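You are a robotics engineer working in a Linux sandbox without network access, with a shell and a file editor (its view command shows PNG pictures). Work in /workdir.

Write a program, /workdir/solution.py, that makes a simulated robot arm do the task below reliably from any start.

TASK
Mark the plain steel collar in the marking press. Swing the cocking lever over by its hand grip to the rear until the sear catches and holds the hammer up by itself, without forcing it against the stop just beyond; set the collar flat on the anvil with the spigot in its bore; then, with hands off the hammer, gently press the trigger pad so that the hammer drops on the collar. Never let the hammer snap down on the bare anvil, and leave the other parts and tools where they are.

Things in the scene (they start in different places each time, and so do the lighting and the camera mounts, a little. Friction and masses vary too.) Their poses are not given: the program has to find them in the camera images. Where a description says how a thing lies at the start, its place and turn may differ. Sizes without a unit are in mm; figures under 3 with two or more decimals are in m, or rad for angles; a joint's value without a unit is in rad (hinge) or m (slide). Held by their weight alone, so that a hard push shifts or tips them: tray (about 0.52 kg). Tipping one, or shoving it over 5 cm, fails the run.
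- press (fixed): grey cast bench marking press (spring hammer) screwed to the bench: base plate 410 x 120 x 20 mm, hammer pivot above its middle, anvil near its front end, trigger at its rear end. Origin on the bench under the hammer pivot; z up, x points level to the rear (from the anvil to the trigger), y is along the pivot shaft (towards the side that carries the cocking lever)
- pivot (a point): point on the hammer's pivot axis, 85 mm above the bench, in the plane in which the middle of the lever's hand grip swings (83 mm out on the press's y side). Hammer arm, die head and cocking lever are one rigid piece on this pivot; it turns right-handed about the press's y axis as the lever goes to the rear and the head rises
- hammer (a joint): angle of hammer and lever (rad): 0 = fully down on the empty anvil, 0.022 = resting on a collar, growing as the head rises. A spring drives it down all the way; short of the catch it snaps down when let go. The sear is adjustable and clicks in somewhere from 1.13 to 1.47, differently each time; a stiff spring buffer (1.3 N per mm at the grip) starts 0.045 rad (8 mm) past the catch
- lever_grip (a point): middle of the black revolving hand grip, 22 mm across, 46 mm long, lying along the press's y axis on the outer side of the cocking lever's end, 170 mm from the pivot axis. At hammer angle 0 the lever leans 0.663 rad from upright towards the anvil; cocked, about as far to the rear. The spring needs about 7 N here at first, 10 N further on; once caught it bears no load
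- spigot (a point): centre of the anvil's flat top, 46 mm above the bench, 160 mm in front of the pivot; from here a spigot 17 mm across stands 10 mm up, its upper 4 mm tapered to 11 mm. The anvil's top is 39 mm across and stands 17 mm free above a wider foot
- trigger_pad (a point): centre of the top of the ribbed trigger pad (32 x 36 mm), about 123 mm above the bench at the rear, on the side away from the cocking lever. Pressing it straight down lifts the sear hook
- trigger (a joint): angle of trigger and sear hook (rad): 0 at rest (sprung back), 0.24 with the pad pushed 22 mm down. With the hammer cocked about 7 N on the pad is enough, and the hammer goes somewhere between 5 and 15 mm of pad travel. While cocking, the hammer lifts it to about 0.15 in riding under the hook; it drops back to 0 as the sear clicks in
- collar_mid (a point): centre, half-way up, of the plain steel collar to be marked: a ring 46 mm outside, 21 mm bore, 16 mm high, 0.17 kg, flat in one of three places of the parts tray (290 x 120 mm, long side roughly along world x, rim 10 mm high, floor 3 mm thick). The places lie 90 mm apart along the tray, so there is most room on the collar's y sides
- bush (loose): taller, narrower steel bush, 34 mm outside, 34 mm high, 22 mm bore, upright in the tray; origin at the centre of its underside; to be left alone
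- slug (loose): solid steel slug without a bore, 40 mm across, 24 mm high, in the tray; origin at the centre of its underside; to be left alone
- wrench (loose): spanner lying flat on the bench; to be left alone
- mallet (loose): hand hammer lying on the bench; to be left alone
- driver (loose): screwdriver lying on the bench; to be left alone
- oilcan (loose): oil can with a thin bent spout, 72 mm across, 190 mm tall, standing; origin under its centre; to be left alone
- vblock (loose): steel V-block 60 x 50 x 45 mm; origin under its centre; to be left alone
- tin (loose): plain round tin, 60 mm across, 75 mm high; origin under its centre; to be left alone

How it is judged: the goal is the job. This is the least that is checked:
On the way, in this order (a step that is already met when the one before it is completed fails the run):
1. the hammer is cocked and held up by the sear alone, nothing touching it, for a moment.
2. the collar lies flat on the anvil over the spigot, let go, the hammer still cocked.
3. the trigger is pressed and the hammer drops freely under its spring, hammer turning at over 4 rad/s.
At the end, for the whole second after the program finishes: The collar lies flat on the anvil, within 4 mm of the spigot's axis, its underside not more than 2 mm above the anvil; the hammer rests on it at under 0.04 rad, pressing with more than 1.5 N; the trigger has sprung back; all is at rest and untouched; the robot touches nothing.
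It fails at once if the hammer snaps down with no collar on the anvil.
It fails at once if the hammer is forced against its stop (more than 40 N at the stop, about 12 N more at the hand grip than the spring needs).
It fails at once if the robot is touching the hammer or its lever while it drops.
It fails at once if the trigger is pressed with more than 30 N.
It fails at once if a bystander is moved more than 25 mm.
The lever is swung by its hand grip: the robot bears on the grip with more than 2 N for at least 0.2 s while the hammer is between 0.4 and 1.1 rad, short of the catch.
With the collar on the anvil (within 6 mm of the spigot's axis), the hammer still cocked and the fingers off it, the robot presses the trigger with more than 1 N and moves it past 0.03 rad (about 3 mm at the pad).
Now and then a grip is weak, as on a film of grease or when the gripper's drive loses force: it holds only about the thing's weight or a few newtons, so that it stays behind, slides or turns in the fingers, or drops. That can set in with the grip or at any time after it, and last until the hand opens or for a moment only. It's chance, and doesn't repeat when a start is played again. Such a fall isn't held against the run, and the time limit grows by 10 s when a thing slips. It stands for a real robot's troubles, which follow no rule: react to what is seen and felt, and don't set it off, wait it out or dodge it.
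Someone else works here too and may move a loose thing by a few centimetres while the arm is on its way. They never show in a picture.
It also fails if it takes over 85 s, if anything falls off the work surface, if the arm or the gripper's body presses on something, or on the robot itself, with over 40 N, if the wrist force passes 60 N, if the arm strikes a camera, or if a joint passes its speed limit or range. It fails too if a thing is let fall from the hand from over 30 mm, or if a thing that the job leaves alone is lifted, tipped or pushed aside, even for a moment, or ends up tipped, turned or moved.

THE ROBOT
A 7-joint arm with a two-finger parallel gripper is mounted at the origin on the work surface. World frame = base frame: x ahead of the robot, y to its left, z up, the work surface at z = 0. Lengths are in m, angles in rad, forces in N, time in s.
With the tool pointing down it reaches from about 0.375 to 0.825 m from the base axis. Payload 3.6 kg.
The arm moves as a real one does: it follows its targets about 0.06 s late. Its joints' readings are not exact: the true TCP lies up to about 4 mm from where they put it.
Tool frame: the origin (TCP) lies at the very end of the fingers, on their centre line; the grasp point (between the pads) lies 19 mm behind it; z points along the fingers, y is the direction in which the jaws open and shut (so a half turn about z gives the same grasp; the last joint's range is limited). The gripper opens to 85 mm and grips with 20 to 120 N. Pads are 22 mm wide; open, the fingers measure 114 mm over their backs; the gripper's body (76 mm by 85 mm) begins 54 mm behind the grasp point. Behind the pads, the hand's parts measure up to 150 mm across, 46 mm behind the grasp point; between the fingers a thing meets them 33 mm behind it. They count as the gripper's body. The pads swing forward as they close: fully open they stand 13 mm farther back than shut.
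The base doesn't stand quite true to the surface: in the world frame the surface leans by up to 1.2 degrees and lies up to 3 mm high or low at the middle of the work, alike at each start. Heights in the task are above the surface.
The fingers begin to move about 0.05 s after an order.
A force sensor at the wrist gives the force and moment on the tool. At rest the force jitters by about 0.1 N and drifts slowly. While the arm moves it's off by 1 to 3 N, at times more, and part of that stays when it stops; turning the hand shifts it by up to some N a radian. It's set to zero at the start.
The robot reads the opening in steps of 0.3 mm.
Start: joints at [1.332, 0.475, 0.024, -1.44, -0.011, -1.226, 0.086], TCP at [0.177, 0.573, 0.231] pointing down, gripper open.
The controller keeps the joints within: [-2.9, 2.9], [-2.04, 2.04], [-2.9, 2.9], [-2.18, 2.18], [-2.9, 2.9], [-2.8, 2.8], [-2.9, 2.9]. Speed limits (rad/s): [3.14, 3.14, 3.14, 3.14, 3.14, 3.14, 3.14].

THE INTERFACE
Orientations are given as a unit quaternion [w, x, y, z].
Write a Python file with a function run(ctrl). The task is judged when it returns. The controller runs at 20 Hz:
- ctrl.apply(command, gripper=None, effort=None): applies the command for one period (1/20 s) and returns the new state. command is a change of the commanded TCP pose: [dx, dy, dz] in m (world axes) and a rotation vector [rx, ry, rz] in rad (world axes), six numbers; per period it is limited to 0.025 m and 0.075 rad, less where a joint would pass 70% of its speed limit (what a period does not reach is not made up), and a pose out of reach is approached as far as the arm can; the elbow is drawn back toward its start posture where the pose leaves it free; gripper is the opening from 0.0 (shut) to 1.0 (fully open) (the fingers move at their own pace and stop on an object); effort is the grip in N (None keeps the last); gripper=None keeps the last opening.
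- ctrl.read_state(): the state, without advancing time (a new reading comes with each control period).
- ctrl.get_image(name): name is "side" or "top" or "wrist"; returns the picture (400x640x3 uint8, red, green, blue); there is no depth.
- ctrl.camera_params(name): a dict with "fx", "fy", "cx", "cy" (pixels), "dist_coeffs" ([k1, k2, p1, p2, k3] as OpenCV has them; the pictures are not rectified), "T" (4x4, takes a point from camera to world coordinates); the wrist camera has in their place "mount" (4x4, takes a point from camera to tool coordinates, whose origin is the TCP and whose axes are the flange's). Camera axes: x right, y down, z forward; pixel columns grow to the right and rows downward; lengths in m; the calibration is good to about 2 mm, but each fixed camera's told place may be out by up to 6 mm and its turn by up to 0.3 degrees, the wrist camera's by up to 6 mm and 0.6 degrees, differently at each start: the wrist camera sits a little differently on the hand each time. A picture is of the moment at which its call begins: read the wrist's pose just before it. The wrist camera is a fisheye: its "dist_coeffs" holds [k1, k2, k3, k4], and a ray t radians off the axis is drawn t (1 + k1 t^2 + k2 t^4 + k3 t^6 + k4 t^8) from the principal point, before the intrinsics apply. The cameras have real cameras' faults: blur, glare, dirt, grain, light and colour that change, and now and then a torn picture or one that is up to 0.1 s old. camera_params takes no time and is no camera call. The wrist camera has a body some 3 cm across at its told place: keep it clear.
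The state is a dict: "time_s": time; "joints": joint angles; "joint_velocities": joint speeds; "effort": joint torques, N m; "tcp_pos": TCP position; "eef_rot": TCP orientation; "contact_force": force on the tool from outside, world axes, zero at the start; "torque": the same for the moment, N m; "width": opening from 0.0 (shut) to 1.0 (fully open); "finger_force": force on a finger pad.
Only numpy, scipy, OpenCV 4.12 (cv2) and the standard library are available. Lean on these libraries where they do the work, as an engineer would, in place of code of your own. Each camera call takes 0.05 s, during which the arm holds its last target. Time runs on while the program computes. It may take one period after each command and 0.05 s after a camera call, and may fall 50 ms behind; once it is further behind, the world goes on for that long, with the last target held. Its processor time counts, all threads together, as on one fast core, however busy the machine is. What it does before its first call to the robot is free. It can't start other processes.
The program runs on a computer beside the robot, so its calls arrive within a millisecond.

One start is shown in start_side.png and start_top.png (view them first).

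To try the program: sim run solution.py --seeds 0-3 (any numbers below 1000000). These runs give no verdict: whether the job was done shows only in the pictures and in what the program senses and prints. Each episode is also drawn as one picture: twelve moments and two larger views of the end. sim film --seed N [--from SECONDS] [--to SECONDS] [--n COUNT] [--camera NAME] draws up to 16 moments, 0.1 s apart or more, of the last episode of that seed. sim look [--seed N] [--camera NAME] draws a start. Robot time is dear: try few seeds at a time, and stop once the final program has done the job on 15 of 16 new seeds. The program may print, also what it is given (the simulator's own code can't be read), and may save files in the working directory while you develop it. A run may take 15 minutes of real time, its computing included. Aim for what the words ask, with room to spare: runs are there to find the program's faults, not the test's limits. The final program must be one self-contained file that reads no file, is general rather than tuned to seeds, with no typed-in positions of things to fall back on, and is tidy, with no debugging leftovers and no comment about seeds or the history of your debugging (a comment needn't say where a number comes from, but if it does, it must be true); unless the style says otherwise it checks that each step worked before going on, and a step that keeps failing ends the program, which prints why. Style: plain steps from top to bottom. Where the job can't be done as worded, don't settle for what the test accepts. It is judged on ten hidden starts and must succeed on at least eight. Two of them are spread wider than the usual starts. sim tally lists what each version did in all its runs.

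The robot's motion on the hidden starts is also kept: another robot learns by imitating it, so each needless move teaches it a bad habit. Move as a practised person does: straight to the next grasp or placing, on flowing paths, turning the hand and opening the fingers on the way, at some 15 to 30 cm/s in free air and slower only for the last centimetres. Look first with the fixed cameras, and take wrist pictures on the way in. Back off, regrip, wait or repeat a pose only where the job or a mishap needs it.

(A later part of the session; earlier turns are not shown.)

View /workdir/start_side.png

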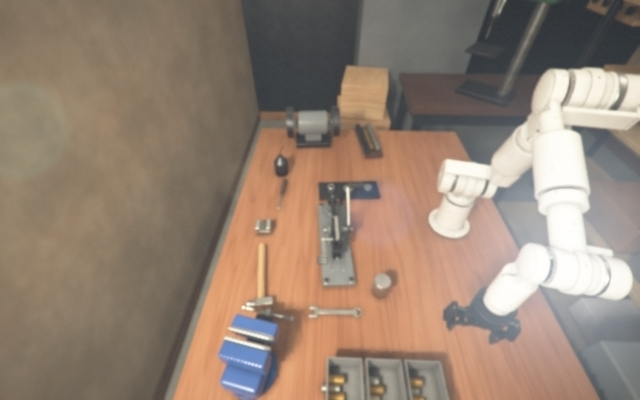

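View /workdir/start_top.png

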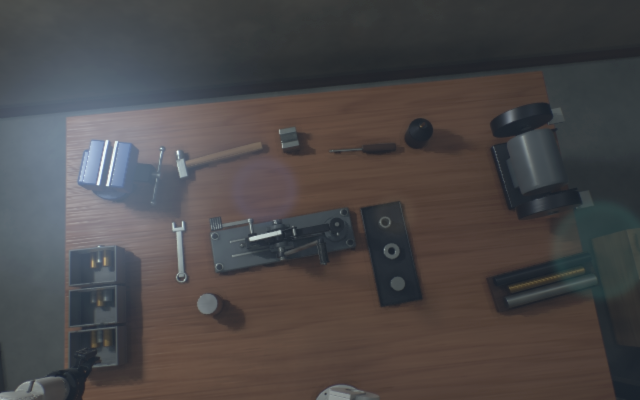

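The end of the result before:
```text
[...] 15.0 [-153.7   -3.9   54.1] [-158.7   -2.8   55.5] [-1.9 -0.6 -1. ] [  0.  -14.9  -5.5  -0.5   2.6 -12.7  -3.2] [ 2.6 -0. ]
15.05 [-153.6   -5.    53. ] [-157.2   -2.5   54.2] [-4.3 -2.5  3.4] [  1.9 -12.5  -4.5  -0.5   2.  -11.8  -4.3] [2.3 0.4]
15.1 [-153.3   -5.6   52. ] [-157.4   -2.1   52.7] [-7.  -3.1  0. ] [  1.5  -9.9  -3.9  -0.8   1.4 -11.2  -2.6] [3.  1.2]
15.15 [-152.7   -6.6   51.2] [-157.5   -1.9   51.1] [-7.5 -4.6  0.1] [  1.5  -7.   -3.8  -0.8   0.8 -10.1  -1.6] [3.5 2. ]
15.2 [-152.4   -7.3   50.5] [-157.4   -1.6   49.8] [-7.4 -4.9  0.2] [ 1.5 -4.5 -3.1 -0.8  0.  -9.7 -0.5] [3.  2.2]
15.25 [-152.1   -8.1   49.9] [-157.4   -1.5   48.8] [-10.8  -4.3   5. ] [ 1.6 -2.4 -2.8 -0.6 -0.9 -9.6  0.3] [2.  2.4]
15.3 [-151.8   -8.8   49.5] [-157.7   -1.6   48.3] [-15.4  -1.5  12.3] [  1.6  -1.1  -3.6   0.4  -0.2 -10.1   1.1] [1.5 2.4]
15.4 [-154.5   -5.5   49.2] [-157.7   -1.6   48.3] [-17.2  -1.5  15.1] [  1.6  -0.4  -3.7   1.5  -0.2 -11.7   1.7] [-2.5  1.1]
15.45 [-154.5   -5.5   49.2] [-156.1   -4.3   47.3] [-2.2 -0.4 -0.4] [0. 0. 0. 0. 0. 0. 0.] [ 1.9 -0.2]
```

```bash
cd /workdir && cat -n solution.py | sed -n 1,340p
```

```bash
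cd /workdir && cat -n solution.py | sed -n 340,700p; cat wrap.py wrapbias.py wrapdrop.py
```

```text
     1	"""Mark the steel collar in the marking press.
     2	
     3	Steps (see run): look at the bench, cock the hammer, pick the collar, set it
     4	on the anvil, press the trigger.  Units are m, rad, N and s.  A frame or pose
     5	is a 4x4 matrix that takes its own coordinates to its parent's.
     6	"""
     7	from collections import deque
     8	from dataclasses import dataclass, field
     9	from itertools import combinations
    10	
    11	import cv2
    12	import numpy as np
    13	from scipy.optimize import least_squares
    14	from scipy.spatial.transform import Rotation
    15	
    16	cv2.setNumThreads(1)
    17	
    18	# The bench in the robot's frame, calibrated by touch: z = c + a x + b y.
    19	BENCH_PLANE = (0.0046, -0.0097, -0.0079)
    20	WORK_AREA = (0.6, 0.0)  # the middle of the arm's reach, straight ahead
    21	
    22	# The press, in its own frame.
    23	PLATE = (0.410, 0.120, 0.020)
    24	PLATE_TO_PIVOT = (0.0035, 0.0, 0.0)  # from the middle of the plate's outline
    25	PIVOT = (0.0, 0.083, 0.085)
    26	LEVER_LENGTH, LEVER_LEAN = 0.170, 0.663
    27	FIRST_CATCH, LAST_CATCH = 1.13, 1.47
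    28	SPIGOT = (-0.160, 0.0, 0.046)
    29	SPIGOT_HEIGHT = 0.010
    30	FOOT_RADIUS, FOOT_HEIGHT = 0.035, 0.029
    31	TRIGGER_PAD = (0.162, -0.058, 0.123)
    32	
    33	# Loose things.  Round faces are given by the radii of their edges: positive
    34	# where the brighter side is inside, negative where it is outside.
    35	TRAY, TRAY_FLOOR = (0.290, 0.120, 0.010), 0.003
    36	COLLAR_WIDTH, COLLAR_HEIGHT = 0.046, 0.016
    37	COLLAR_IN_TRAY = TRAY_FLOOR + COLLAR_HEIGHT
    38	COLLAR_FACE, BORE_FACE, ANVIL_FACE = (0.0225, -0.011), (-0.011,), (0.019,)
    39	BUSH_FACE, BUSH_TOP = (0.0165, -0.0115), TRAY_FLOOR + 0.034
    40	SLUG_FACE, SLUG_TOP = (0.0195,), TRAY_FLOOR + 0.024
    41	OIL_CAN_RADIUS = 0.036
    42	FAINT, CLEAR = 0.3, 0.53  # least scores of a round face: where it is expected, and anywhere
    43	
    44	# The hand.
    45	FULL_OPENING, LOOSE_OPENING, WIDE_OPENING = 0.085, 0.034, 0.058
    46	GRIP = 22
    47	CAMERA_AT = (0.079, -0.019)  # tool x, y
    48	CAMERA_SLANT = 0.6  # slope of its line of sight to the held collar
    49	LEVER_DEPTH = 0.024  # the hand grip's axis lies this far behind the TCP
    50	COLLAR_DEPTH = 0.014  # the held collar's top lies this far behind the TCP
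    51	CARRY_HEIGHT = 0.085
    52	PERIOD = 0.05
    53	FAST, TURN_RATE = 0.27, 0.9
    54	TRIES = 5
    55	
    56	
    57	class Failure(Exception):
    58	    """A step did not work; the message says why."""
    59	
    60	
    61	# ---------------------------------------------------------------- geometry
    62	
    63	def frame(position=(0, 0, 0), rotvec=(0, 0, 0)):
    64	    T = np.eye(4)
    65	    T[:3, :3] = Rotation.from_rotvec(rotvec).as_matrix()
    66	    T[:3, 3] = position
    67	    return T
    68	
    69	
    70	def transform(T, points):
    71	    return np.asarray(points) @ T[:3, :3].T + T[:3, 3]
    72	
    73	
    74	def local(T, points):
    75	    return (np.asarray(points) - T[:3, 3]) @ T[:3, :3]
    76	
    77	
    78	def on_bench(x, y, yaw=0.0, height=0.0):
    79	    """A frame parallel to the bench, `height` above it."""
    80	    c, a, b = BENCH_PLANE
    81	    return frame((x, y, c + a * x + b * y + height), (b, -a, 0)) @ frame(rotvec=(0, 0, yaw))
    82	
    83	
    84	def height_of(point):
    85	    return point[2] - on_bench(*point[:2])[2, 3]
    86	
    87	
    88	def heading(T):
    89	    return np.arctan2(T[1, 0], T[0, 0])
    90	
    91	
    92	DOWN = frame(rotvec=(np.pi, 0, 0))
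    93	ACROSS = frame(rotvec=(0, 0, -np.pi / 2)) @ DOWN  # jaws along the press, camera on its far side
    94	
    95	
    96	def hand_at(press, x, y, z):
    97	    return press @ frame((x, y, z)) @ ACROSS
    98	
    99	
   100	def hand_over_collar(top, yaw, rise):
   101	    """The hand `rise` above its grasp on the collar whose top is centred on `top`."""
   102	    return on_bench(*top[:2], yaw, height_of(top) - COLLAR_DEPTH + rise) @ DOWN
   103	
   104	
   105	def hand_on_lever(press, angle, back=0.0):
   106	    """The hand round the hand grip at a hammer angle, or `back` short of it."""
   107	    lean = angle - LEVER_LEAN
   108	    grip = press @ frame(PIVOT, (0, lean, 0)) @ frame((0, 0, LEVER_LENGTH))
   109	    return grip @ frame(rotvec=(0, -0.3 * lean, 0)) @ ACROSS @ frame((0, 0, LEVER_DEPTH - back))
   110	
   111	
   112	def lever_angle(press, hand):
   113	    x, _, z = local(press, transform(hand, (0, 0, -LEVER_DEPTH))) - PIVOT
   114	    return np.arctan2(x, z) + LEVER_LEAN
   115	
   116	
   117	def edge(start, end, count):
   118	    """Points along an edge, each paired with a neighbour that gives its direction."""
   119	    points = np.linspace(start, end, count + 2)[1:-1]
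   120	    return np.stack([points, points + 1e-3 * np.subtract(end, start)], axis=1)
   121	
   122	
   123	def circle(centre, radius):
   124	    angles = np.linspace(0, 2 * np.pi, 32)
   125	    return centre + radius * np.c_[np.cos(angles), np.sin(angles), 0 * angles]
   126	
   127	
   128	def box_outline(size, eye):
   129	    """The silhouette of a flat box as seen from `eye`, clockwise from above."""
   130	    corners = np.array([(1, 1), (1, -1), (-1, -1), (-1, 1)]) * size[:2] / 2
   131	    edges = []
   132	    for a, b in zip(corners, np.roll(corners, -1, axis=0)):
   133	        z = 0 if (eye[:2] - a) @ (a + b) > 0 else size[2]
   134	        edges.append(edge((*a, z), (*b, z), int(np.linalg.norm(b - a) / 0.008)))
   135	    return np.concatenate(edges)
   136	
   137	
   138	def pad_outline():
   139	    """The tips and inner edges of the fully open finger pads, in the tool frame."""
   140	    corners = np.array([(11, 50, -15), (11, 44, -15), (-11, 44, -15), (-11, 44, -38)]) / 1000
   141	    return np.concatenate([edge(a, b, 8) for side in (corners[::-1], corners * (1, -1, 1))
   142	                           for a, b in zip(side, side[1:])])
   143	
   144	
   145	# ------------------------------------------------------------------ vision
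   146	
   147	class View:
   148	    """A picture, with its camera's pose and the hand's pose when it was taken."""
   149	
   150	    def __init__(self, image, params, pose, hand):
   151	        self.image = image.astype(np.float32)
   152	        self.pose, self.hand = pose, hand
   153	        self.lens = cv2.fisheye if "mount" in params else cv2
   154	        self.K = np.array([[params["fx"], 0, params["cx"]], [0, params["fy"], params["cy"]], [0, 0, 1]])
   155	        self.D = np.asarray(params["dist_coeffs"], float)
   156	
   157	    def redness(self):
   158	        """High on the wooden bench, in light or shade; low on steel and paint."""
   159	        red, _, blue = cv2.split(cv2.GaussianBlur(self.image, (0, 0), 0.8))
   160	        return (red - blue) / (red + blue + 20)
   161	
   162	    def project(self, points):
   163	        rays = local(self.pose, points).reshape(-1, 1, 3)
   164	        pixels, _ = self.lens.projectPoints(rays, np.zeros(3), np.zeros(3), self.K, self.D)
   165	        return pixels.reshape(*points.shape[:-1], 2)
   166	
   167	    def sight(self, point, plane):
   168	        """Where the line of sight to `point` meets the xy plane of `plane`, in that frame."""
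   169	        eye, point = local(plane, self.pose[:3, 3]), local(plane, point)
   170	        return eye + (point - eye) * eye[2] / (eye[2] - point[2])
   171	
   172	    def flatten(self, channel, plane, reach, step):
   173	        """Resample a channel on a square grid in the xy plane of the frame `plane`."""
   174	        n = round(reach / step)
   175	        T = np.linalg.inv(self.pose) @ plane
   176	        to_ray = T[:3, [0, 1, 3]] @ [[step, 0, -n * step], [0, step, -n * step], [0, 0, 1]]
   177	        maps = self.lens.initUndistortRectifyMap(
   178	            self.K, self.D, np.linalg.inv(to_ray), np.eye(3), (2 * n + 1, 2 * n + 1), cv2.CV_32FC1)
   179	        return cv2.remap(channel, *maps, cv2.INTER_LINEAR, borderMode=cv2.BORDER_REPLICATE)
   180	
   181	
   182	def grid(reach, step):
   183	    axis = np.arange(-round(reach / step), round(reach / step) + 1) * step
   184	    return np.meshgrid(axis, axis)
   185	
   186	
   187	def peak(scores, step):
   188	    """The best score of a centred grid, and its place (x, y) between the grid points."""
   189	    _, best, _, (col, row) = cv2.minMaxLoc(scores[1:-1, 1:-1])
   190	    around = scores[row:row + 3, col:col + 3]
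   191	    fine = [np.clip((a - c) / (2 * (a - 2 * b + c) - 1e-9), -0.5, 0.5) for a, b, c in (around[1], around[:, 1])]
   192	    return best, (np.array([col, row]) + 1 + fine - len(scores) // 2) * step
   193	
   194	
   195	def contrast(picture, outside, step):
   196	    """The rise from just inside a shape to just outside it, for each place of the shape."""
   197	    kernel = np.clip(outside / step, -1, 1) * (abs(outside) < 0.018)
   198	    kernel /= np.where(kernel > 0, kernel[kernel > 0].sum(), -kernel[kernel < 0].sum())
   199	    return cv2.filter2D(picture, -1, kernel)
   200	
   201	
   202	def find_box(view, size, near, yaw):
   203	    """Search half a metre round `near` for a flat box that is turned roughly by `yaw`.
   204	
   205	    Returns its contrast with the wood round it, and (x, y, yaw).
   206	    """
   207	    step = 0.007
   208	    plane = on_bench(*near[:2], height=size[2])
   209	    wood = view.flatten(view.redness(), plane, 0.55, step)
   210	    X, Y = grid(size[0] / 2 + 0.04, step)
   211	    found = []
   212	    for turn in yaw + np.radians(np.arange(-48, 49, 3)):
   213	        c, s = np.cos(turn), np.sin(turn)
   214	        outside = np.maximum(abs(c * X + s * Y) - size[0] / 2, abs(c * Y - s * X) - size[1] / 2)
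   215	        score, place = peak(contrast(wood, outside, step), step)
   216	        found.append((score, *transform(plane, (*place, 0))[:2], turn))
   217	    score, *where = max(found)
   218	    return score, np.array(where)
   219	
   220	
   221	def find_tall_things(view, tray):
   222	    """Places round the tray that look like the oil can: round and much darker than the wood."""
   223	    step, plane = 0.005, on_bench(*tray, height=0.07)
   224	    light = view.flatten(np.log(view.image[..., 0] + 10), plane, 0.35, step)
   225	    dark = contrast(light, np.hypot(*grid(0.06, step)) - OIL_CAN_RADIUS, step)
   226	    X, Y = grid(0.35, step)
   227	    dark[(abs(X) < TRAY[0] / 2 + 0.01) & (abs(Y) < TRAY[1] / 2 + 0.01)] = 0
   228	    peaks = (dark > 0.25) & (dark == cv2.dilate(dark, np.ones((9, 9))))
   229	    return transform(plane, np.c_[X[peaks], Y[peaks], 0 * X[peaks]])
   230	
   231	
   232	def find_face(view, face, plane, reach, avoid=(), any_shade=False):
   233	    """Search a plane for a round steel face, except on the lines of sight to `avoid`.
   234	
   235	    With `any_shade` it does not matter which side of an edge is the brighter.
   236	    Returns a score (0 to 1) and the face's centre.
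   237	    """
   238	    step, margin = (0.001 if reach < 0.07 else 0.0015), 0.027
   239	    steel = view.flatten(view.image[..., 2].copy(), plane, reach + margin, step)
   240	    steel = cv2.GaussianBlur(steel, (0, 0), 0.001 / step)
   241	    gx, gy = cv2.Sobel(steel, -1, 1, 0), cv2.Sobel(steel, -1, 0, 1)
   242	    strength = cv2.magnitude(gx, gy)
   243	    strength /= cv2.dilate(strength, np.ones((round(0.007 / step),) * 2)) + np.median(strength) + 1e-3
   244	    fold = 2 if any_shade else 1  # doubling the angles makes opposite directions alike
   245	    direction = fold * np.arctan2(gy, gx)
   246	    gx, gy = strength * np.cos(direction), strength * np.sin(direction)
   247	    X, Y = grid(margin, step)
   248	    scores = []
   249	    for r in face:
   250	        ring = np.exp(-0.5 * ((np.hypot(X, Y) - abs(r)) / 0.001) ** 2)
   251	        ring /= ring.sum()
   252	        brighter = fold * np.arctan2(-r * Y, -r * X)
   253	        scores.append(cv2.filter2D(gx, -1, ring * np.cos(brighter)) + cv2.filter2D(gy, -1, ring * np.sin(brighter)))
   254	    border = len(X) // 2
   255	    scores = np.min(scores, axis=0)[border:-border, border:-border].copy()
   256	    for point in avoid:
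   257	        centre = view.sight(point, plane)[:2] / step + len(scores) // 2
   258	        cv2.circle(scores, centre.round().astype(int), round(0.018 / step), 0, cv2.FILLED)
   259	    score, place = peak(scores, step)
   260	    return score, transform(plane, (*place, 0))
   261	
   262	
   263	def fit_outline(channel, outline, guess, spread, search):
   264	    """Fit the parameters of `outline` (parameters -> pixels) to edges where `channel` rises outward.
   265	
   266	    `search` is how many pixels the guess may be out.  Returns the parameters
   267	    and the share of the outline that lies on an edge.
   268	    """
   269	    def sample(pixels):
   270	        return cv2.remap(channel, pixels.astype(np.float32), None, cv2.INTER_LINEAR)
   271	
   272	    def points_and_normals(x):
   273	        pixels = outline(x)
   274	        along = pixels[:, 1] - pixels[:, 0]
   275	        return pixels[:, 0], along[:, ::-1] * (1, -1) / np.linalg.norm(along, axis=1, keepdims=True)
   276	
   277	    points, normals = points_and_normals(guess)
   278	    shifts = np.stack(grid(search, 1), axis=-1).reshape(-1, 1, 2)
   279	    rise = sample(points + shifts + 1.5 * normals) - sample(points + shifts - 1.5 * normals)
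   280	    points = points + shifts[np.tanh(rise / 0.2).sum(axis=1).argmax()]
   281	    x = guess
   282	    for reach in (4, 2):
   283	        offsets = np.arange(-reach, reach + 0.05, 0.1)
   284	        probes = points[:, None] + offsets[:, None] * normals[:, None]
   285	        rise = sample(probes + 0.7 * normals[:, None]) - sample(probes - 0.7 * normals[:, None])
   286	        edges = probes[np.arange(len(probes)), rise.argmax(axis=1)]
   287	        clear = rise.max(axis=1) > max(0.02, 0.3 * np.percentile(rise.max(axis=1), 75))
   288	
   289	        def misfit(x):
   290	            return np.r_[((outline(x)[:, 0] - edges) * normals).sum(axis=1)[clear], (x - guess) / spread]
   291	
   292	        fit = least_squares(misfit, x, x_scale=spread, loss="soft_l1", f_scale=0.5, max_nfev=8)
   293	        x = fit.x
   294	        points, normals = points_and_normals(x)
   295	    return x, (abs(fit.fun[:-len(x)]) < 1).sum() / len(points)
   296	
   297	
   298	def fit_box(view, size, guess, search):
   299	    """Refine the (x, y, yaw) of a flat box on the bench; returns it and the fit's quality."""
   300	    edges = box_outline(size, local(on_bench(*guess), view.pose[:3, 3]))
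   301	    x, quality = fit_outline(view.redness(), lambda x: view.project(transform(on_bench(*x), edges)),
   302	                             np.r_[guess, 0], np.array([0.05, 0.05, 0.2, 0.005]), search)
   303	    return x[:3], quality
   304	
   305	
   306	def consensus(sightings):
   307	    """The mean of the two sightings that agree best, and whether they agree well.
   308	
   309	    Sightings from old or torn pictures scatter, while sound ones coincide.
   310	    """
   311	    if len(sightings) < 2:
   312	        return np.array(sightings[-1]), False
   313	    a, b = min(combinations(np.array(sightings), 2), key=lambda pair: np.linalg.norm(pair[0][:2] - pair[1][:2]))
   314	    return (a + b) / 2, np.linalg.norm(a[:2] - b[:2]) < 0.0012
   315	
   316	
   317	@dataclass
   318	class Bench:
   319	    """What is known of the scene."""
   320	    plate: np.ndarray  # x, y, yaw of the press's base plate
   321	    tray: np.ndarray  # x, y, yaw
   322	    tall: np.ndarray  # points that the wrist camera must keep away from
   323	    spigot: tuple = SPIGOT  # in the press's frame, as last measured
   324	    parts: dict = field(default_factory=dict)  # the centres of the bush's and the slug's tops
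   325	
   326	    @property
   327	    def press(self):
   328	        return on_bench(*self.plate) @ frame(PLATE_TO_PIVOT)
   329	
   330	    def survey(self, view):
   331	        """Update the tray and its other parts; returns the top of a collar flat in it, or None."""
   332	        fit, quality = fit_box(view, TRAY, self.tray, 20)
   333	        if quality > 0.5:
   334	            self.tray = fit
   335	
   336	        def find(face, height, *avoid):
   337	            return find_face(view, face, on_bench(*self.tray, height=height), 0.14, avoid)
   338	
   339	        bush_score, bush = find(BUSH_FACE, BUSH_TOP)
   340	        collar_score, collar = find(COLLAR_FACE, COLLAR_IN_TRAY)
```

```text
   340	        collar_score, collar = find(COLLAR_FACE, COLLAR_IN_TRAY)
   341	        if np.linalg.norm((bush - collar)[:2]) < 0.025:  # one ring cannot be both
   342	            if bush_score > collar_score:
   343	                collar_score, collar = find(COLLAR_FACE, COLLAR_IN_TRAY, bush)
   344	            else:
   345	                bush_score = 0
   346	        slug_score, slug = find(SLUG_FACE, SLUG_TOP, bush, collar)
   347	        for name, score, top in (("bush", bush_score, bush), ("slug", slug_score, slug)):
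   348	            if score > CLEAR:
   349	                self.parts[name] = top
   350	        return collar if collar_score > CLEAR else None
   351	
   352	    def ledges(self):
   353	        """Points on the upper edges of the tray and the press that are near the collar's way."""
   354	        return np.concatenate([
   355	            transform(on_bench(*self.tray), box_outline(TRAY, np.zeros(3))[:, 0]),
   356	            transform(on_bench(*self.plate), box_outline(PLATE, np.zeros(3))[:, 0]),
   357	            transform(self.press, circle((SPIGOT[0], 0, FOOT_HEIGHT), FOOT_RADIUS)),
   358	            transform(self.press, circle(SPIGOT, ANVIL_FACE[0]))])
   359	
   360	    def rest(self, point):
   361	        """The height of the top of a collar lying at `point`, and whether it leans on a ledge."""
   362	        in_plate, in_tray = (local(on_bench(*box), point)[:2] for box in (self.plate, self.tray))
   363	        from_spigot = np.linalg.norm(local(self.press, point)[:2] - SPIGOT[:2])
   364	        floor = np.select(
   365	            [from_spigot < ANVIL_FACE[0], from_spigot < FOOT_RADIUS,
   366	             all(2 * abs(in_plate) < PLATE[:2]), all(2 * abs(in_tray) < TRAY[:2])],
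   367	            [SPIGOT[2] + SPIGOT_HEIGHT / 2, FOOT_HEIGHT, PLATE[2], TRAY_FLOOR], 0)
   368	        ledges = local(on_bench(*point[:2]), self.ledges())
   369	        prop = ledges[np.hypot(*ledges[:, :2].T) < COLLAR_WIDTH / 2 - 0.002, 2].max(initial=floor)
   370	        return (floor + prop) / 2 + COLLAR_HEIGHT, prop > floor + 0.002 or floor > PLATE[2]
   371	
   372	    def clearest_yaw(self, collar, wanted):
   373	        """The hand's turn, near `wanted`, that leaves room for the fingers and the camera."""
   374	        points = np.concatenate([self.ledges(), *(circle(top, SLUG_FACE[0]) for top in self.parts.values())])
   375	
   376	        def cost(yaw):
   377	            grasp = hand_over_collar(collar, yaw, 0)
   378	            x, y, z = local(grasp, points).T
   379	            half = np.where(z < -COLLAR_DEPTH, 0.0075, 0.004)  # a finger is thinner at its tip
   380	            gap = np.maximum(abs(x) - 0.011, abs(abs(y) - WIDE_OPENING / 2 - half) - half)
   381	            finger_room = gap[z < 0].min(initial=0.007)
   382	            camera_room = np.hypot(*(local(grasp, self.tall)[:, :2] - CAMERA_AT).T).min(initial=0.075)
   383	            return 0.003 * abs(yaw - wanted) - finger_room - 0.3 * camera_room
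   384	
   385	        return min(heading(self.press @ ACROSS) + np.radians(np.arange(-90, 91, 3)), key=cost)
   386	
   387	
   388	# ------------------------------------------------------------------ motion
   389	
   390	class Arm:
   391	    """Leads a target along straight lines; the hand follows it through a smoothing filter.
   392	
   393	    The filter rounds corners, so that moves flow into each other, and its
   394	    length of half a second cancels the arm's sway.
   395	    """
   396	    SMOOTHING = np.convolve(np.ones(10), np.ones(3)) / 30
   397	
   398	    def __init__(self, ctrl):
   399	        self.ctrl = ctrl
   400	        self.state = ctrl.read_state()
   401	        self.mount = np.array(ctrl.camera_params("wrist")["mount"])
   402	        self.opening = FULL_OPENING
   403	        self.command = self._to_vector(self.pose)
   404	        self.sent = deque([self.command] * 3, maxlen=3)
   405	        self.offset, self.offset_weight = np.zeros(6), 0.5
   406	        self.sway, self.steady = np.zeros(6), False
   407	        self.halt()
   408	
   409	    @staticmethod
   410	    def _to_vector(pose):
   411	        return np.r_[pose[:3, 3], Rotation.from_matrix((pose @ DOWN)[:3, :3]).as_rotvec()]
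   412	
   413	    @property
   414	    def pose(self):
   415	        turn = Rotation.from_quat(self.state["eef_rot"], scalar_first=True)
   416	        return frame(self.state["tcp_pos"], turn.as_rotvec())
   417	
   418	    @property
   419	    def target(self):
   420	        return frame(*np.split(self.targets[-1], 2)) @ DOWN
   421	
   422	    @property
   423	    def force(self):
   424	        return np.array(self.state["contact_force"])
   425	
   426	    @property
   427	    def pad_force(self):
   428	        """The sum of the forces on both pads."""
   429	        return 2 * self.state["finger_force"]
   430	
   431	    @property
   432	    def width(self):
   433	        return self.state["width"] * FULL_OPENING
   434	
   435	    def touches(self):
   436	        return self.pad_force > 2
   437	
   438	    def _tick(self, target):
   439	        self.targets.append(target)
   440	        self.command = self.SMOOTHING @ self.targets
   441	        before, after = self.sent[-1], self.command - self.offset
   442	        if self.steady:  # lean against sideways sway
   443	            after[:2] -= 0.6 * self.sway[:2]
   444	        turn = Rotation.from_rotvec(after[3:]) * Rotation.from_rotvec(before[3:]).inv()
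   445	        self.state = self.ctrl.apply(np.r_[after[:3] - before[:3], turn.as_rotvec()],
   446	                                     self.opening / FULL_OPENING, GRIP)
   447	        self.sent.append(after)
   448	        # The hand follows about 1.3 periods late, and settles a little off the sum of its
   449	        # commands.  Average that offset while under way and unloaded, trusting slow motion most.
   450	        self.sway = self._to_vector(self.pose) - 0.3 * self.sent[0] - 0.7 * self.sent[1] - self.offset
   451	        if self.state["time_s"] > 1.5 and self.pad_force < 0.2:
   452	            weight = 1 / (1 + (np.linalg.norm(after[:3] - before[:3]) / PERIOD / 0.05) ** 2)
   453	            self.offset_weight += weight
   454	            self.offset = self.offset + self.sway * weight / self.offset_weight
   455	
   456	    def go(self, *poses, speed=FAST, stop=False, until=None):
   457	        """Lead the target through `poses`; with `stop`, wait for the hand to get there.
   458	
   459	        Returns True, early, as soon as `until()` holds.
   460	        """
   461	        path = np.array([self.targets[-1], *map(self._to_vector, poses)])
   462	        legs = np.linalg.norm(np.diff(path, axis=0).reshape(-1, 2, 3), axis=2) / (speed, TURN_RATE)
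   463	        times = np.r_[0, np.cumsum(legs.max(axis=1))]
   464	        ticks = np.linspace(0, times[-1], max(1, round(times[-1] / PERIOD)) + 1)[1:]
   465	        for t in ticks:
   466	            self._tick(np.array([np.interp(t, times, axis) for axis in path.T]))
   467	            if until and until():
   468	                return True
   469	        return self.wait(len(self.SMOOTHING) * PERIOD if stop else 0, until)
   470	
   471	    def wait(self, seconds, until=None):
   472	        for _ in range(round(seconds / PERIOD)):
   473	            self._tick(self.targets[-1])
   474	            if until and until():
   475	                return True
   476	        return False
   477	
   478	    def halt(self):
   479	        """Drop the rest of the move."""
   480	        self.targets = deque([self.command] * len(self.SMOOTHING), maxlen=len(self.SMOOTHING))
   481	
   482	    def recoil(self):
   483	        """Stop at once after a touch from below, taking back what the hand has yet to follow."""
   484	        self.command = np.r_[self.command[:2], self.state["tcp_pos"][2] + 0.0005, self.command[3:]]
   485	        self.halt()
   486	
   487	    def look(self, camera="wrist"):
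   488	        params = self.ctrl.camera_params(camera)
   489	        self.state = self.ctrl.read_state()
   490	        hand = self.pose
   491	        image = self.ctrl.get_image(camera)
   492	        self.sent.append(self.sent[-1])
   493	        return View(image, params, hand @ self.mount if camera == "wrist" else np.array(params["T"]), hand)
   494	
   495	
   496	# ------------------------------------------------------------------- steps
   497	
   498	def calibrate_wrist_camera(arm):
   499	    """Correct the wrist camera's place on the hand by where it sees the open pads."""
   500	    pads = pad_outline()
   501	    for _ in range(TRIES):
   502	        view = arm.look()
   503	        wood = cv2.GaussianBlur(view.image[..., 0] - 0.7 * view.image[..., 2], (0, 0), 0.7)
   504	        shift, quality = fit_outline(wood / np.percentile(wood, 90),
   505	                                     lambda x: view.project(transform(view.hand, pads - x)),
   506	                                     np.zeros(3), np.full(3, 0.005), 12)
   507	        if quality > 0.5:
   508	            arm.mount[:3, 3] += shift
   509	            return
   510	    raise Failure("the wrist camera does not show the finger pads")
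   511	
   512	
   513	def look_at_bench(arm):
   514	    """Find things roughly in the top camera; returns the bench and where to look for the collar."""
   515	    for _ in range(TRIES):
   516	        view = arm.look("top")
   517	        plate_contrast, plate = find_box(view, PLATE, WORK_AREA, np.pi / 2)
   518	        tray_contrast, tray = find_box(view, TRAY, transform(on_bench(*plate), SPIGOT), 0)
   519	        plate, quality = fit_box(view, PLATE, plate, 2)
   520	        if min(plate_contrast, tray_contrast) > 0.04 and quality > 0.4:
   521	            bench = Bench(plate, tray, find_tall_things(view, tray))
   522	            collar = bench.survey(view)
   523	            return bench, on_bench(*tray, height=COLLAR_IN_TRAY)[:3, 3] if collar is None else collar
   524	    raise Failure("the top camera does not show the press and the tray")
   525	
   526	
   527	def reach_for_lever(arm, bench):
   528	    """Put the fingers on either side of the hand grip, measuring the press on the way in."""
   529	    rough = bench.plate
   530	    arm.opening = WIDE_OPENING
   531	    short = hand_on_lever(bench.press, 0, back=0.075)
   532	    short[:3, 3] += bench.press[:3, :3] @ (0.05, 0.01, 0.005)
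   533	    arm.go(short)
   534	    for _ in range(TRIES):
   535	        fits, agreed = [], False
   536	        for back in (0.075, 0.055, 0.04, 0.025):
   537	            arm.go(hand_on_lever(bench.press, 0, back if fits else 0.075), speed=0.13)
   538	            fit, quality = fit_box(arm.look(), PLATE, rough, 14)
   539	            if quality > 0.45:
   540	                fits.append(fit)
   541	                bench.plate, agreed = consensus(fits)
   542	        if not agreed and len(fits) < 3:
   543	            continue
   544	        if not (arm.go(hand_on_lever(bench.press, 0), speed=0.1, until=arm.touches) or arm.wait(0.2, until=arm.touches)):
   545	            return
   546	        arm.recoil()
   547	    raise Failure("the fingers do not find their way round the hand grip")
   548	
   549	
   550	def cock_hammer(arm, press):
   551	    """Swing the lever until the buffer is felt, then ease off and feel that the sear holds.
   552	
   553	    The fingers stay loose round the revolving grip, so the stiff arm cannot
   554	    fight the pivot and the force on the pads is just the lever's push.
   555	    """
   556	    pushes = deque(maxlen=20)
   557	
   558	    def swing(end, **how):
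   559	        angles = np.linspace(lever_angle(press, arm.target), end, 20)
   560	        return arm.go(*(hand_on_lever(press, angle) for angle in angles[1:]), **how)
   561	
   562	    def at_buffer():
   563	        pushes.append(arm.pad_force)
   564	        in_range = lever_angle(press, arm.pose) > FIRST_CATCH
   565	        return arm.pad_force > 20 or (in_range and arm.pad_force > max(np.median(pushes), 6) + 2.5)
   566	
   567	    arm.opening = LOOSE_OPENING
   568	    swing(0.15, speed=0.08)
   569	    swing(FIRST_CATCH + 0.03, speed=0.17, until=at_buffer)
   570	    if np.median(pushes) < 3:
   571	        raise Failure("the fingers are not bearing on the lever")
   572	    for _ in range(TRIES):
   573	        swing(LAST_CATCH + 0.25, speed=0.045, until=at_buffer)
   574	        arm.halt()
   575	        eased = lever_angle(press, arm.target) - 0.17
   576	        if swing(eased, speed=0.07, stop=True, until=lambda: arm.pad_force < 0.2):
   577	            arm.opening = WIDE_OPENING
   578	            arm.go(hand_on_lever(press, eased, back=0.06), speed=0.18)
   579	            return
   580	    swing(0, speed=0.1, stop=True)
   581	    raise Failure("the sear does not catch; the hammer has been let down")
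   582	
   583	
   584	def holds_collar(arm):
   585	    return abs(arm.width - COLLAR_WIDTH) < 0.005 and arm.pad_force > 0.2
   586	
   587	
   588	def raised(arm, press):
   589	    """The hand lifted to carrying height, no nearer the cocked hammer than the anvil is."""
   590	    pose = arm.target
   591	    x, y, z = local(press, pose[:3, 3])
   592	    pose[:3, 3] = transform(press, (min(x, SPIGOT[0]), y, max(z, CARRY_HEIGHT)))
   593	    return pose
   594	
   595	
   596	def pick_collar(arm, bench, collar):
   597	    """Come down on the collar, following it in the wrist camera, and grip it; True if it is held."""
   598	    height = height_of(collar)
   599	    in_tray = abs(height - COLLAR_IN_TRAY) < 0.001
   600	    hover = CARRY_HEIGHT + COLLAR_DEPTH - height
   601	    yaw = bench.clearest_yaw(collar, heading(bench.press @ ACROSS))
   602	    arm.opening = WIDE_OPENING
   603	    arm.go(hand_over_collar(collar, yaw, hover))
   604	    arm.go(hand_over_collar(collar, yaw, min(hover, 0.055)), speed=0.12)
   605	    if in_tray:
   606	        collar = bench.survey(arm.look())
   607	        if collar is None:
   608	            return False
   609	        yaw = bench.clearest_yaw(collar, yaw)
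   610	    sightings, descent = [collar], [0.042, 0.030, 0.018]
   611	    for _ in range(3 * TRIES):
   612	        arm.go(hand_over_collar(collar, yaw, min(hover, descent.pop(0) if descent else 0.018)), speed=0.08)
   613	        view = arm.look()
   614	        score, top = find_face(view, COLLAR_FACE, on_bench(*collar[:2], height=height),
   615	                               0.055 if in_tray else 0.012, bench.parts.values())
   616	        if score < (CLEAR if in_tray else FAINT):
   617	            continue
   618	        if np.linalg.norm(top - collar) > 0.015:  # it has been moved
   619	            bench.survey(view)
   620	            yaw = bench.clearest_yaw(top, yaw)
   621	            sightings, descent = [], [0.042, 0.030, 0.018]
   622	        sightings.append(top)
   623	        collar, agreed = consensus(sightings)
   624	        if agreed and not descent:
   625	            break
   626	    else:
   627	        return False
   628	    if arm.go(hand_over_collar(collar, yaw, 0), speed=0.05, stop=True, until=arm.touches):
   629	        arm.recoil()
   630	        return False
   631	    arm.opening = 0
   632	    arm.wait(0.6, until=lambda: arm.pad_force > GRIP or arm.width < COLLAR_WIDTH - 0.005)
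   633	    return holds_collar(arm)
   634	
   635	
   636	def lower(arm, pose, speed):
   637	    """Lower the held collar to `pose`; False if it meets something or is lost first."""
   638	    forces = deque([arm.force[2]], maxlen=10)
   639	
   640	    def interrupted():
   641	        forces.append(arm.force[2])
   642	        return forces[-1] > np.median(forces) + 6 or not holds_collar(arm)
   643	
   644	    arm.steady = True
   645	    arrived = not arm.go(pose, speed=speed, stop=True, until=interrupted)
   646	    arm.steady = False
   647	    if not arrived:
   648	        arm.recoil()
   649	    return arrived
   650	
   651	
   652	def let_go(arm):
   653	    arm.opening = WIDE_OPENING
   654	    arm.wait(0.6, until=lambda: arm.width > COLLAR_WIDTH + 0.003)
   655	
   656	
   657	def lay_flat(arm, bench, place):
   658	    """Put the held collar down at `place`, where it settles flat."""
   659	    def lost():
   660	        return not holds_collar(arm)
   661	
   662	    yaw = bench.clearest_yaw(place, heading(arm.target))
   663	    if not (arm.go(raised(arm, bench.press), hand_over_collar(place, yaw, 0.08), until=lost)
   664	            or arm.go(hand_over_collar(place, yaw, 0.03), speed=0.1, until=lost)):
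   665	        lower(arm, hand_over_collar(place, yaw, 0.003), 0.03)
   666	    let_go(arm)
   667	
   668	
   669	def see_held_collar(arm):
   670	    """Where the centre of the held collar's top shows in the tool frame, or None."""
   671	    view = arm.look()
   672	    score, top = find_face(view, COLLAR_FACE, view.hand @ frame((0, 0, -COLLAR_DEPTH)), 0.012)
   673	    return local(view.hand, top) if score > FAINT else None
   674	
   675	
   676	def hand_over_anvil(bench, held, above, short=0.0):
   677	    """The hand with the collar's underside `above` the anvil, and `short` of it towards the front."""
   678	    return hand_at(bench.press, *np.add(bench.spigot, (-short, 0, COLLAR_HEIGHT + above))) @ frame(-held)
   679	
   680	
   681	def carry_to_anvil(arm, bench, held):
   682	    """Bring the collar over the spigot, measuring the anvil on the way in; False if it is lost."""
   683	    def carry(pose, speed):
   684	        return not arm.go(pose, speed=speed, until=lambda: not holds_collar(arm))
   685	
   686	    if not (carry(raised(arm, bench.press), 0.2) and carry(hand_over_anvil(bench, held, 0.04, 0.09), FAST)):
   687	        return False
   688	    sightings = []
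   689	    for short in (0.054, 0.041, 0.028, 0.015):
   690	        if not carry(hand_over_anvil(bench, held, 0.028 + short / 6, short), 0.085):
   691	            return False
   692	        score, top = find_face(arm.look(), ANVIL_FACE, bench.press @ frame(SPIGOT), 0.01, any_shade=True)
   693	        if score > FAINT:
   694	            sightings.append(local(bench.press, top))
   695	            spigot, agreed = consensus(sightings)
   696	            # An old picture shows the anvil too far ahead, never too near.
   697	            bench.spigot = spigot if agreed else min(sightings, key=lambda seen: seen[0])
   698	    return carry(hand_over_anvil(bench, held, 0.022), 0.05)
   699	
   700	


_run=run
def run(ctrl):
    import pickle,os,time,sys
    class W:
        def __init__(s): s.log=[]; s.pics=[]; s.cams={n:ctrl.camera_params(n) for n in('top','side','wrist')}
        def who(s):
            f=sys._getframe(2); n=[]
            while f: n.append(f.f_code.co_name); f=f.f_back
            n=n[:n.index('run')]; n=[k for k in n if k not in('r','load_collar')]; return {'see_held_collar':'place_collar','carry_to_anvil':'place_collar','set_on_spigot':'place_collar'}.get(n[-1],n[-1])
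        def apply(s,c,g=None,e=None):
            st=ctrl.apply(c,g,e); s.log.append(dict(st,d=np.array(c),g=g,tag=s.who())); return st
        def read_state(s): return ctrl.read_state()
        def camera_params(s,n): return s.cams[n]
        def get_image(s,n):
            st=ctrl.read_state(); im=ctrl.get_image(n); s.pics.append((n,st,im,s.who())); return im
    w=W(); ex={}
    _a=Arm.__init__
    def init(self,c): _a(self,c); ex['arm']=self
    Arm.__init__=init
    _r=reach_for_lever
    def r(a,b):
        p0=b.press.copy(); _r(a,b); ex['press']=b.press; ex['b']=b; print('mount',np.round((a.mount-w.cams['wrist']['mount'])[:3,3]*1e3,1),'presscorr',np.round((b.press-p0)[:2,3]*1e3,1))
    globals()['reach_for_lever']=r
    try: _run(w)
    finally:
        n='r%d'%(w.cams['top']['T'][0,3]*1e6%1e5); print('log',n,'spigot',None if 'b' not in ex or ex['b'].spigot is None else np.round(np.array(ex['b'].spigot)*1e3,1))
        pickle.dump(dict(log=w.log,pics=w.pics,cams=w.cams,press=ex.get('press'),mount=ex['arm'].mount),open('/workdir/d/'+n+'.pkl','wb'))


_run=run
def run(ctrl):
    import pickle,os,time,sys
    class W:
        def __init__(s): s.log=[]; s.pics=[]; s.cams={n:ctrl.camera_params(n) for n in('top','side','wrist')}
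        def who(s):
            f=sys._getframe(2); n=[]
            while f: n.append(f.f_code.co_name); f=f.f_back
            n=n[:n.index('run')]; n=[k for k in n if k not in('r','load_collar')]; return {'see_held_collar':'place_collar','carry_to_anvil':'place_collar','set_on_spigot':'place_collar'}.get(n[-1],n[-1])
        def apply(s,c,g=None,e=None):
            st=ctrl.apply(c,g,e); s.log.append(dict(st,d=np.array(c),g=g,tag=s.who())); return st
        def read_state(s): return ctrl.read_state()
        def camera_params(s,n): return s.cams[n]
        def get_image(s,n):
            st=ctrl.read_state(); im=ctrl.get_image(n); s.pics.append((n,st,im,s.who())); return im
    w=W(); ex={}
    _a=Arm.__init__
    def init(self,c): _a(self,c); ex['arm']=self
    Arm.__init__=init
    _r=reach_for_lever
    def r(a,b):
        p0=b.press.copy(); _r(a,b); ex['press']=b.press; ex['b']=b; print('mount',np.round((a.mount-w.cams['wrist']['mount'])[:3,3]*1e3,1),'presscorr',np.round((b.press-p0)[:2,3]*1e3,1))
    globals()['reach_for_lever']=r
    try: _run(w)
    finally:
        n='r%d'%(w.cams['top']['T'][0,3]*1e6%1e5); print('log',n,'spigot',None if 'b' not in ex or ex['b'].spigot is None else np.round(np.array(ex['b'].spigot)*1e3,1))
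        pickle.dump(dict(log=w.log,pics=w.pics,cams=w.cams,press=ex.get('press'),mount=ex['arm'].mount),open('/workdir/d/'+n+'.pkl','wb'))

_c=carry_to_anvil
def carry_to_anvil(arm,bench,held):
    ok=_c(arm,bench,held); a=bench.tray[0]*1e4; d=.0065*np.array([np.cos(a),np.sin(a),0]); print('bias',d.round(4),bench.spigot); bench.spigot=bench.spigot+d; return ok

DROPS={85319:-.30,68056:-.26,79545:-.225,69152:-.195,73746:-.175,77906:9}

_run=run
def run(ctrl):
    import pickle,os,time,sys
    class W:
        def __init__(s): s.log=[]; s.pics=[]; s.cams={n:ctrl.camera_params(n) for n in('top','side','wrist')}
        def who(s):
            f=sys._getframe(2); n=[]
            while f: n.append(f.f_code.co_name); f=f.f_back
            n=n[:n.index('run')]; n=[k for k in n if k not in('r','load_collar')]; return n[-1]
        def apply(s,c,g=None,e=None):
            if 'press' in ex and s.who()=='place_collar' and not hasattr(s,'n'):
                X=DROPS[int(s.cams['top']['T'][0,3]*1e6%1e5)]; p=local(ex['press'],ctrl.read_state()['tcp_pos'])
                if p[0]>X and p[2]>.05: s.n=4; print('forced drop at',np.round(p*1e3))
            if getattr(s,'n',0)>0: s.n-=1; g=.6
            st=ctrl.apply(c,g,e); s.log.append(dict(st,d=np.array(c),g=g,tag=s.who())); return st
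        def read_state(s): return ctrl.read_state()
        def camera_params(s,n): return s.cams[n]
        def get_image(s,n):
            st=ctrl.read_state(); im=ctrl.get_image(n); s.pics.append((n,st,im,s.who())); return im
    w=W(); ex={}
    _a=Arm.__init__
    def init(self,c): _a(self,c); ex['arm']=self
    Arm.__init__=init
    _r=reach_for_lever
    def r(a,b):
        p0=b.press.copy(); _r(a,b); ex['press']=b.press; ex['b']=b; print('mount',np.round((a.mount-w.cams['wrist']['mount'])[:3,3]*1e3,1),'presscorr',np.round((b.press-p0)[:2,3]*1e3,1))
    globals()['reach_for_lever']=r
    try: _run(w)
    finally:
        n='r%d'%(w.cams['top']['T'][0,3]*1e6%1e5); print('log',n,'spigot',None if 'b' not in ex or ex['b'].spigot is None else np.round(np.array(ex['b'].spigot)*1e3,1))
        pickle.dump(dict(log=w.log,pics=w.pics,cams=w.cams,press=ex.get('press'),mount=ex['arm'].mount),open('/workdir/d/'+n+'.pkl','wb'))
```

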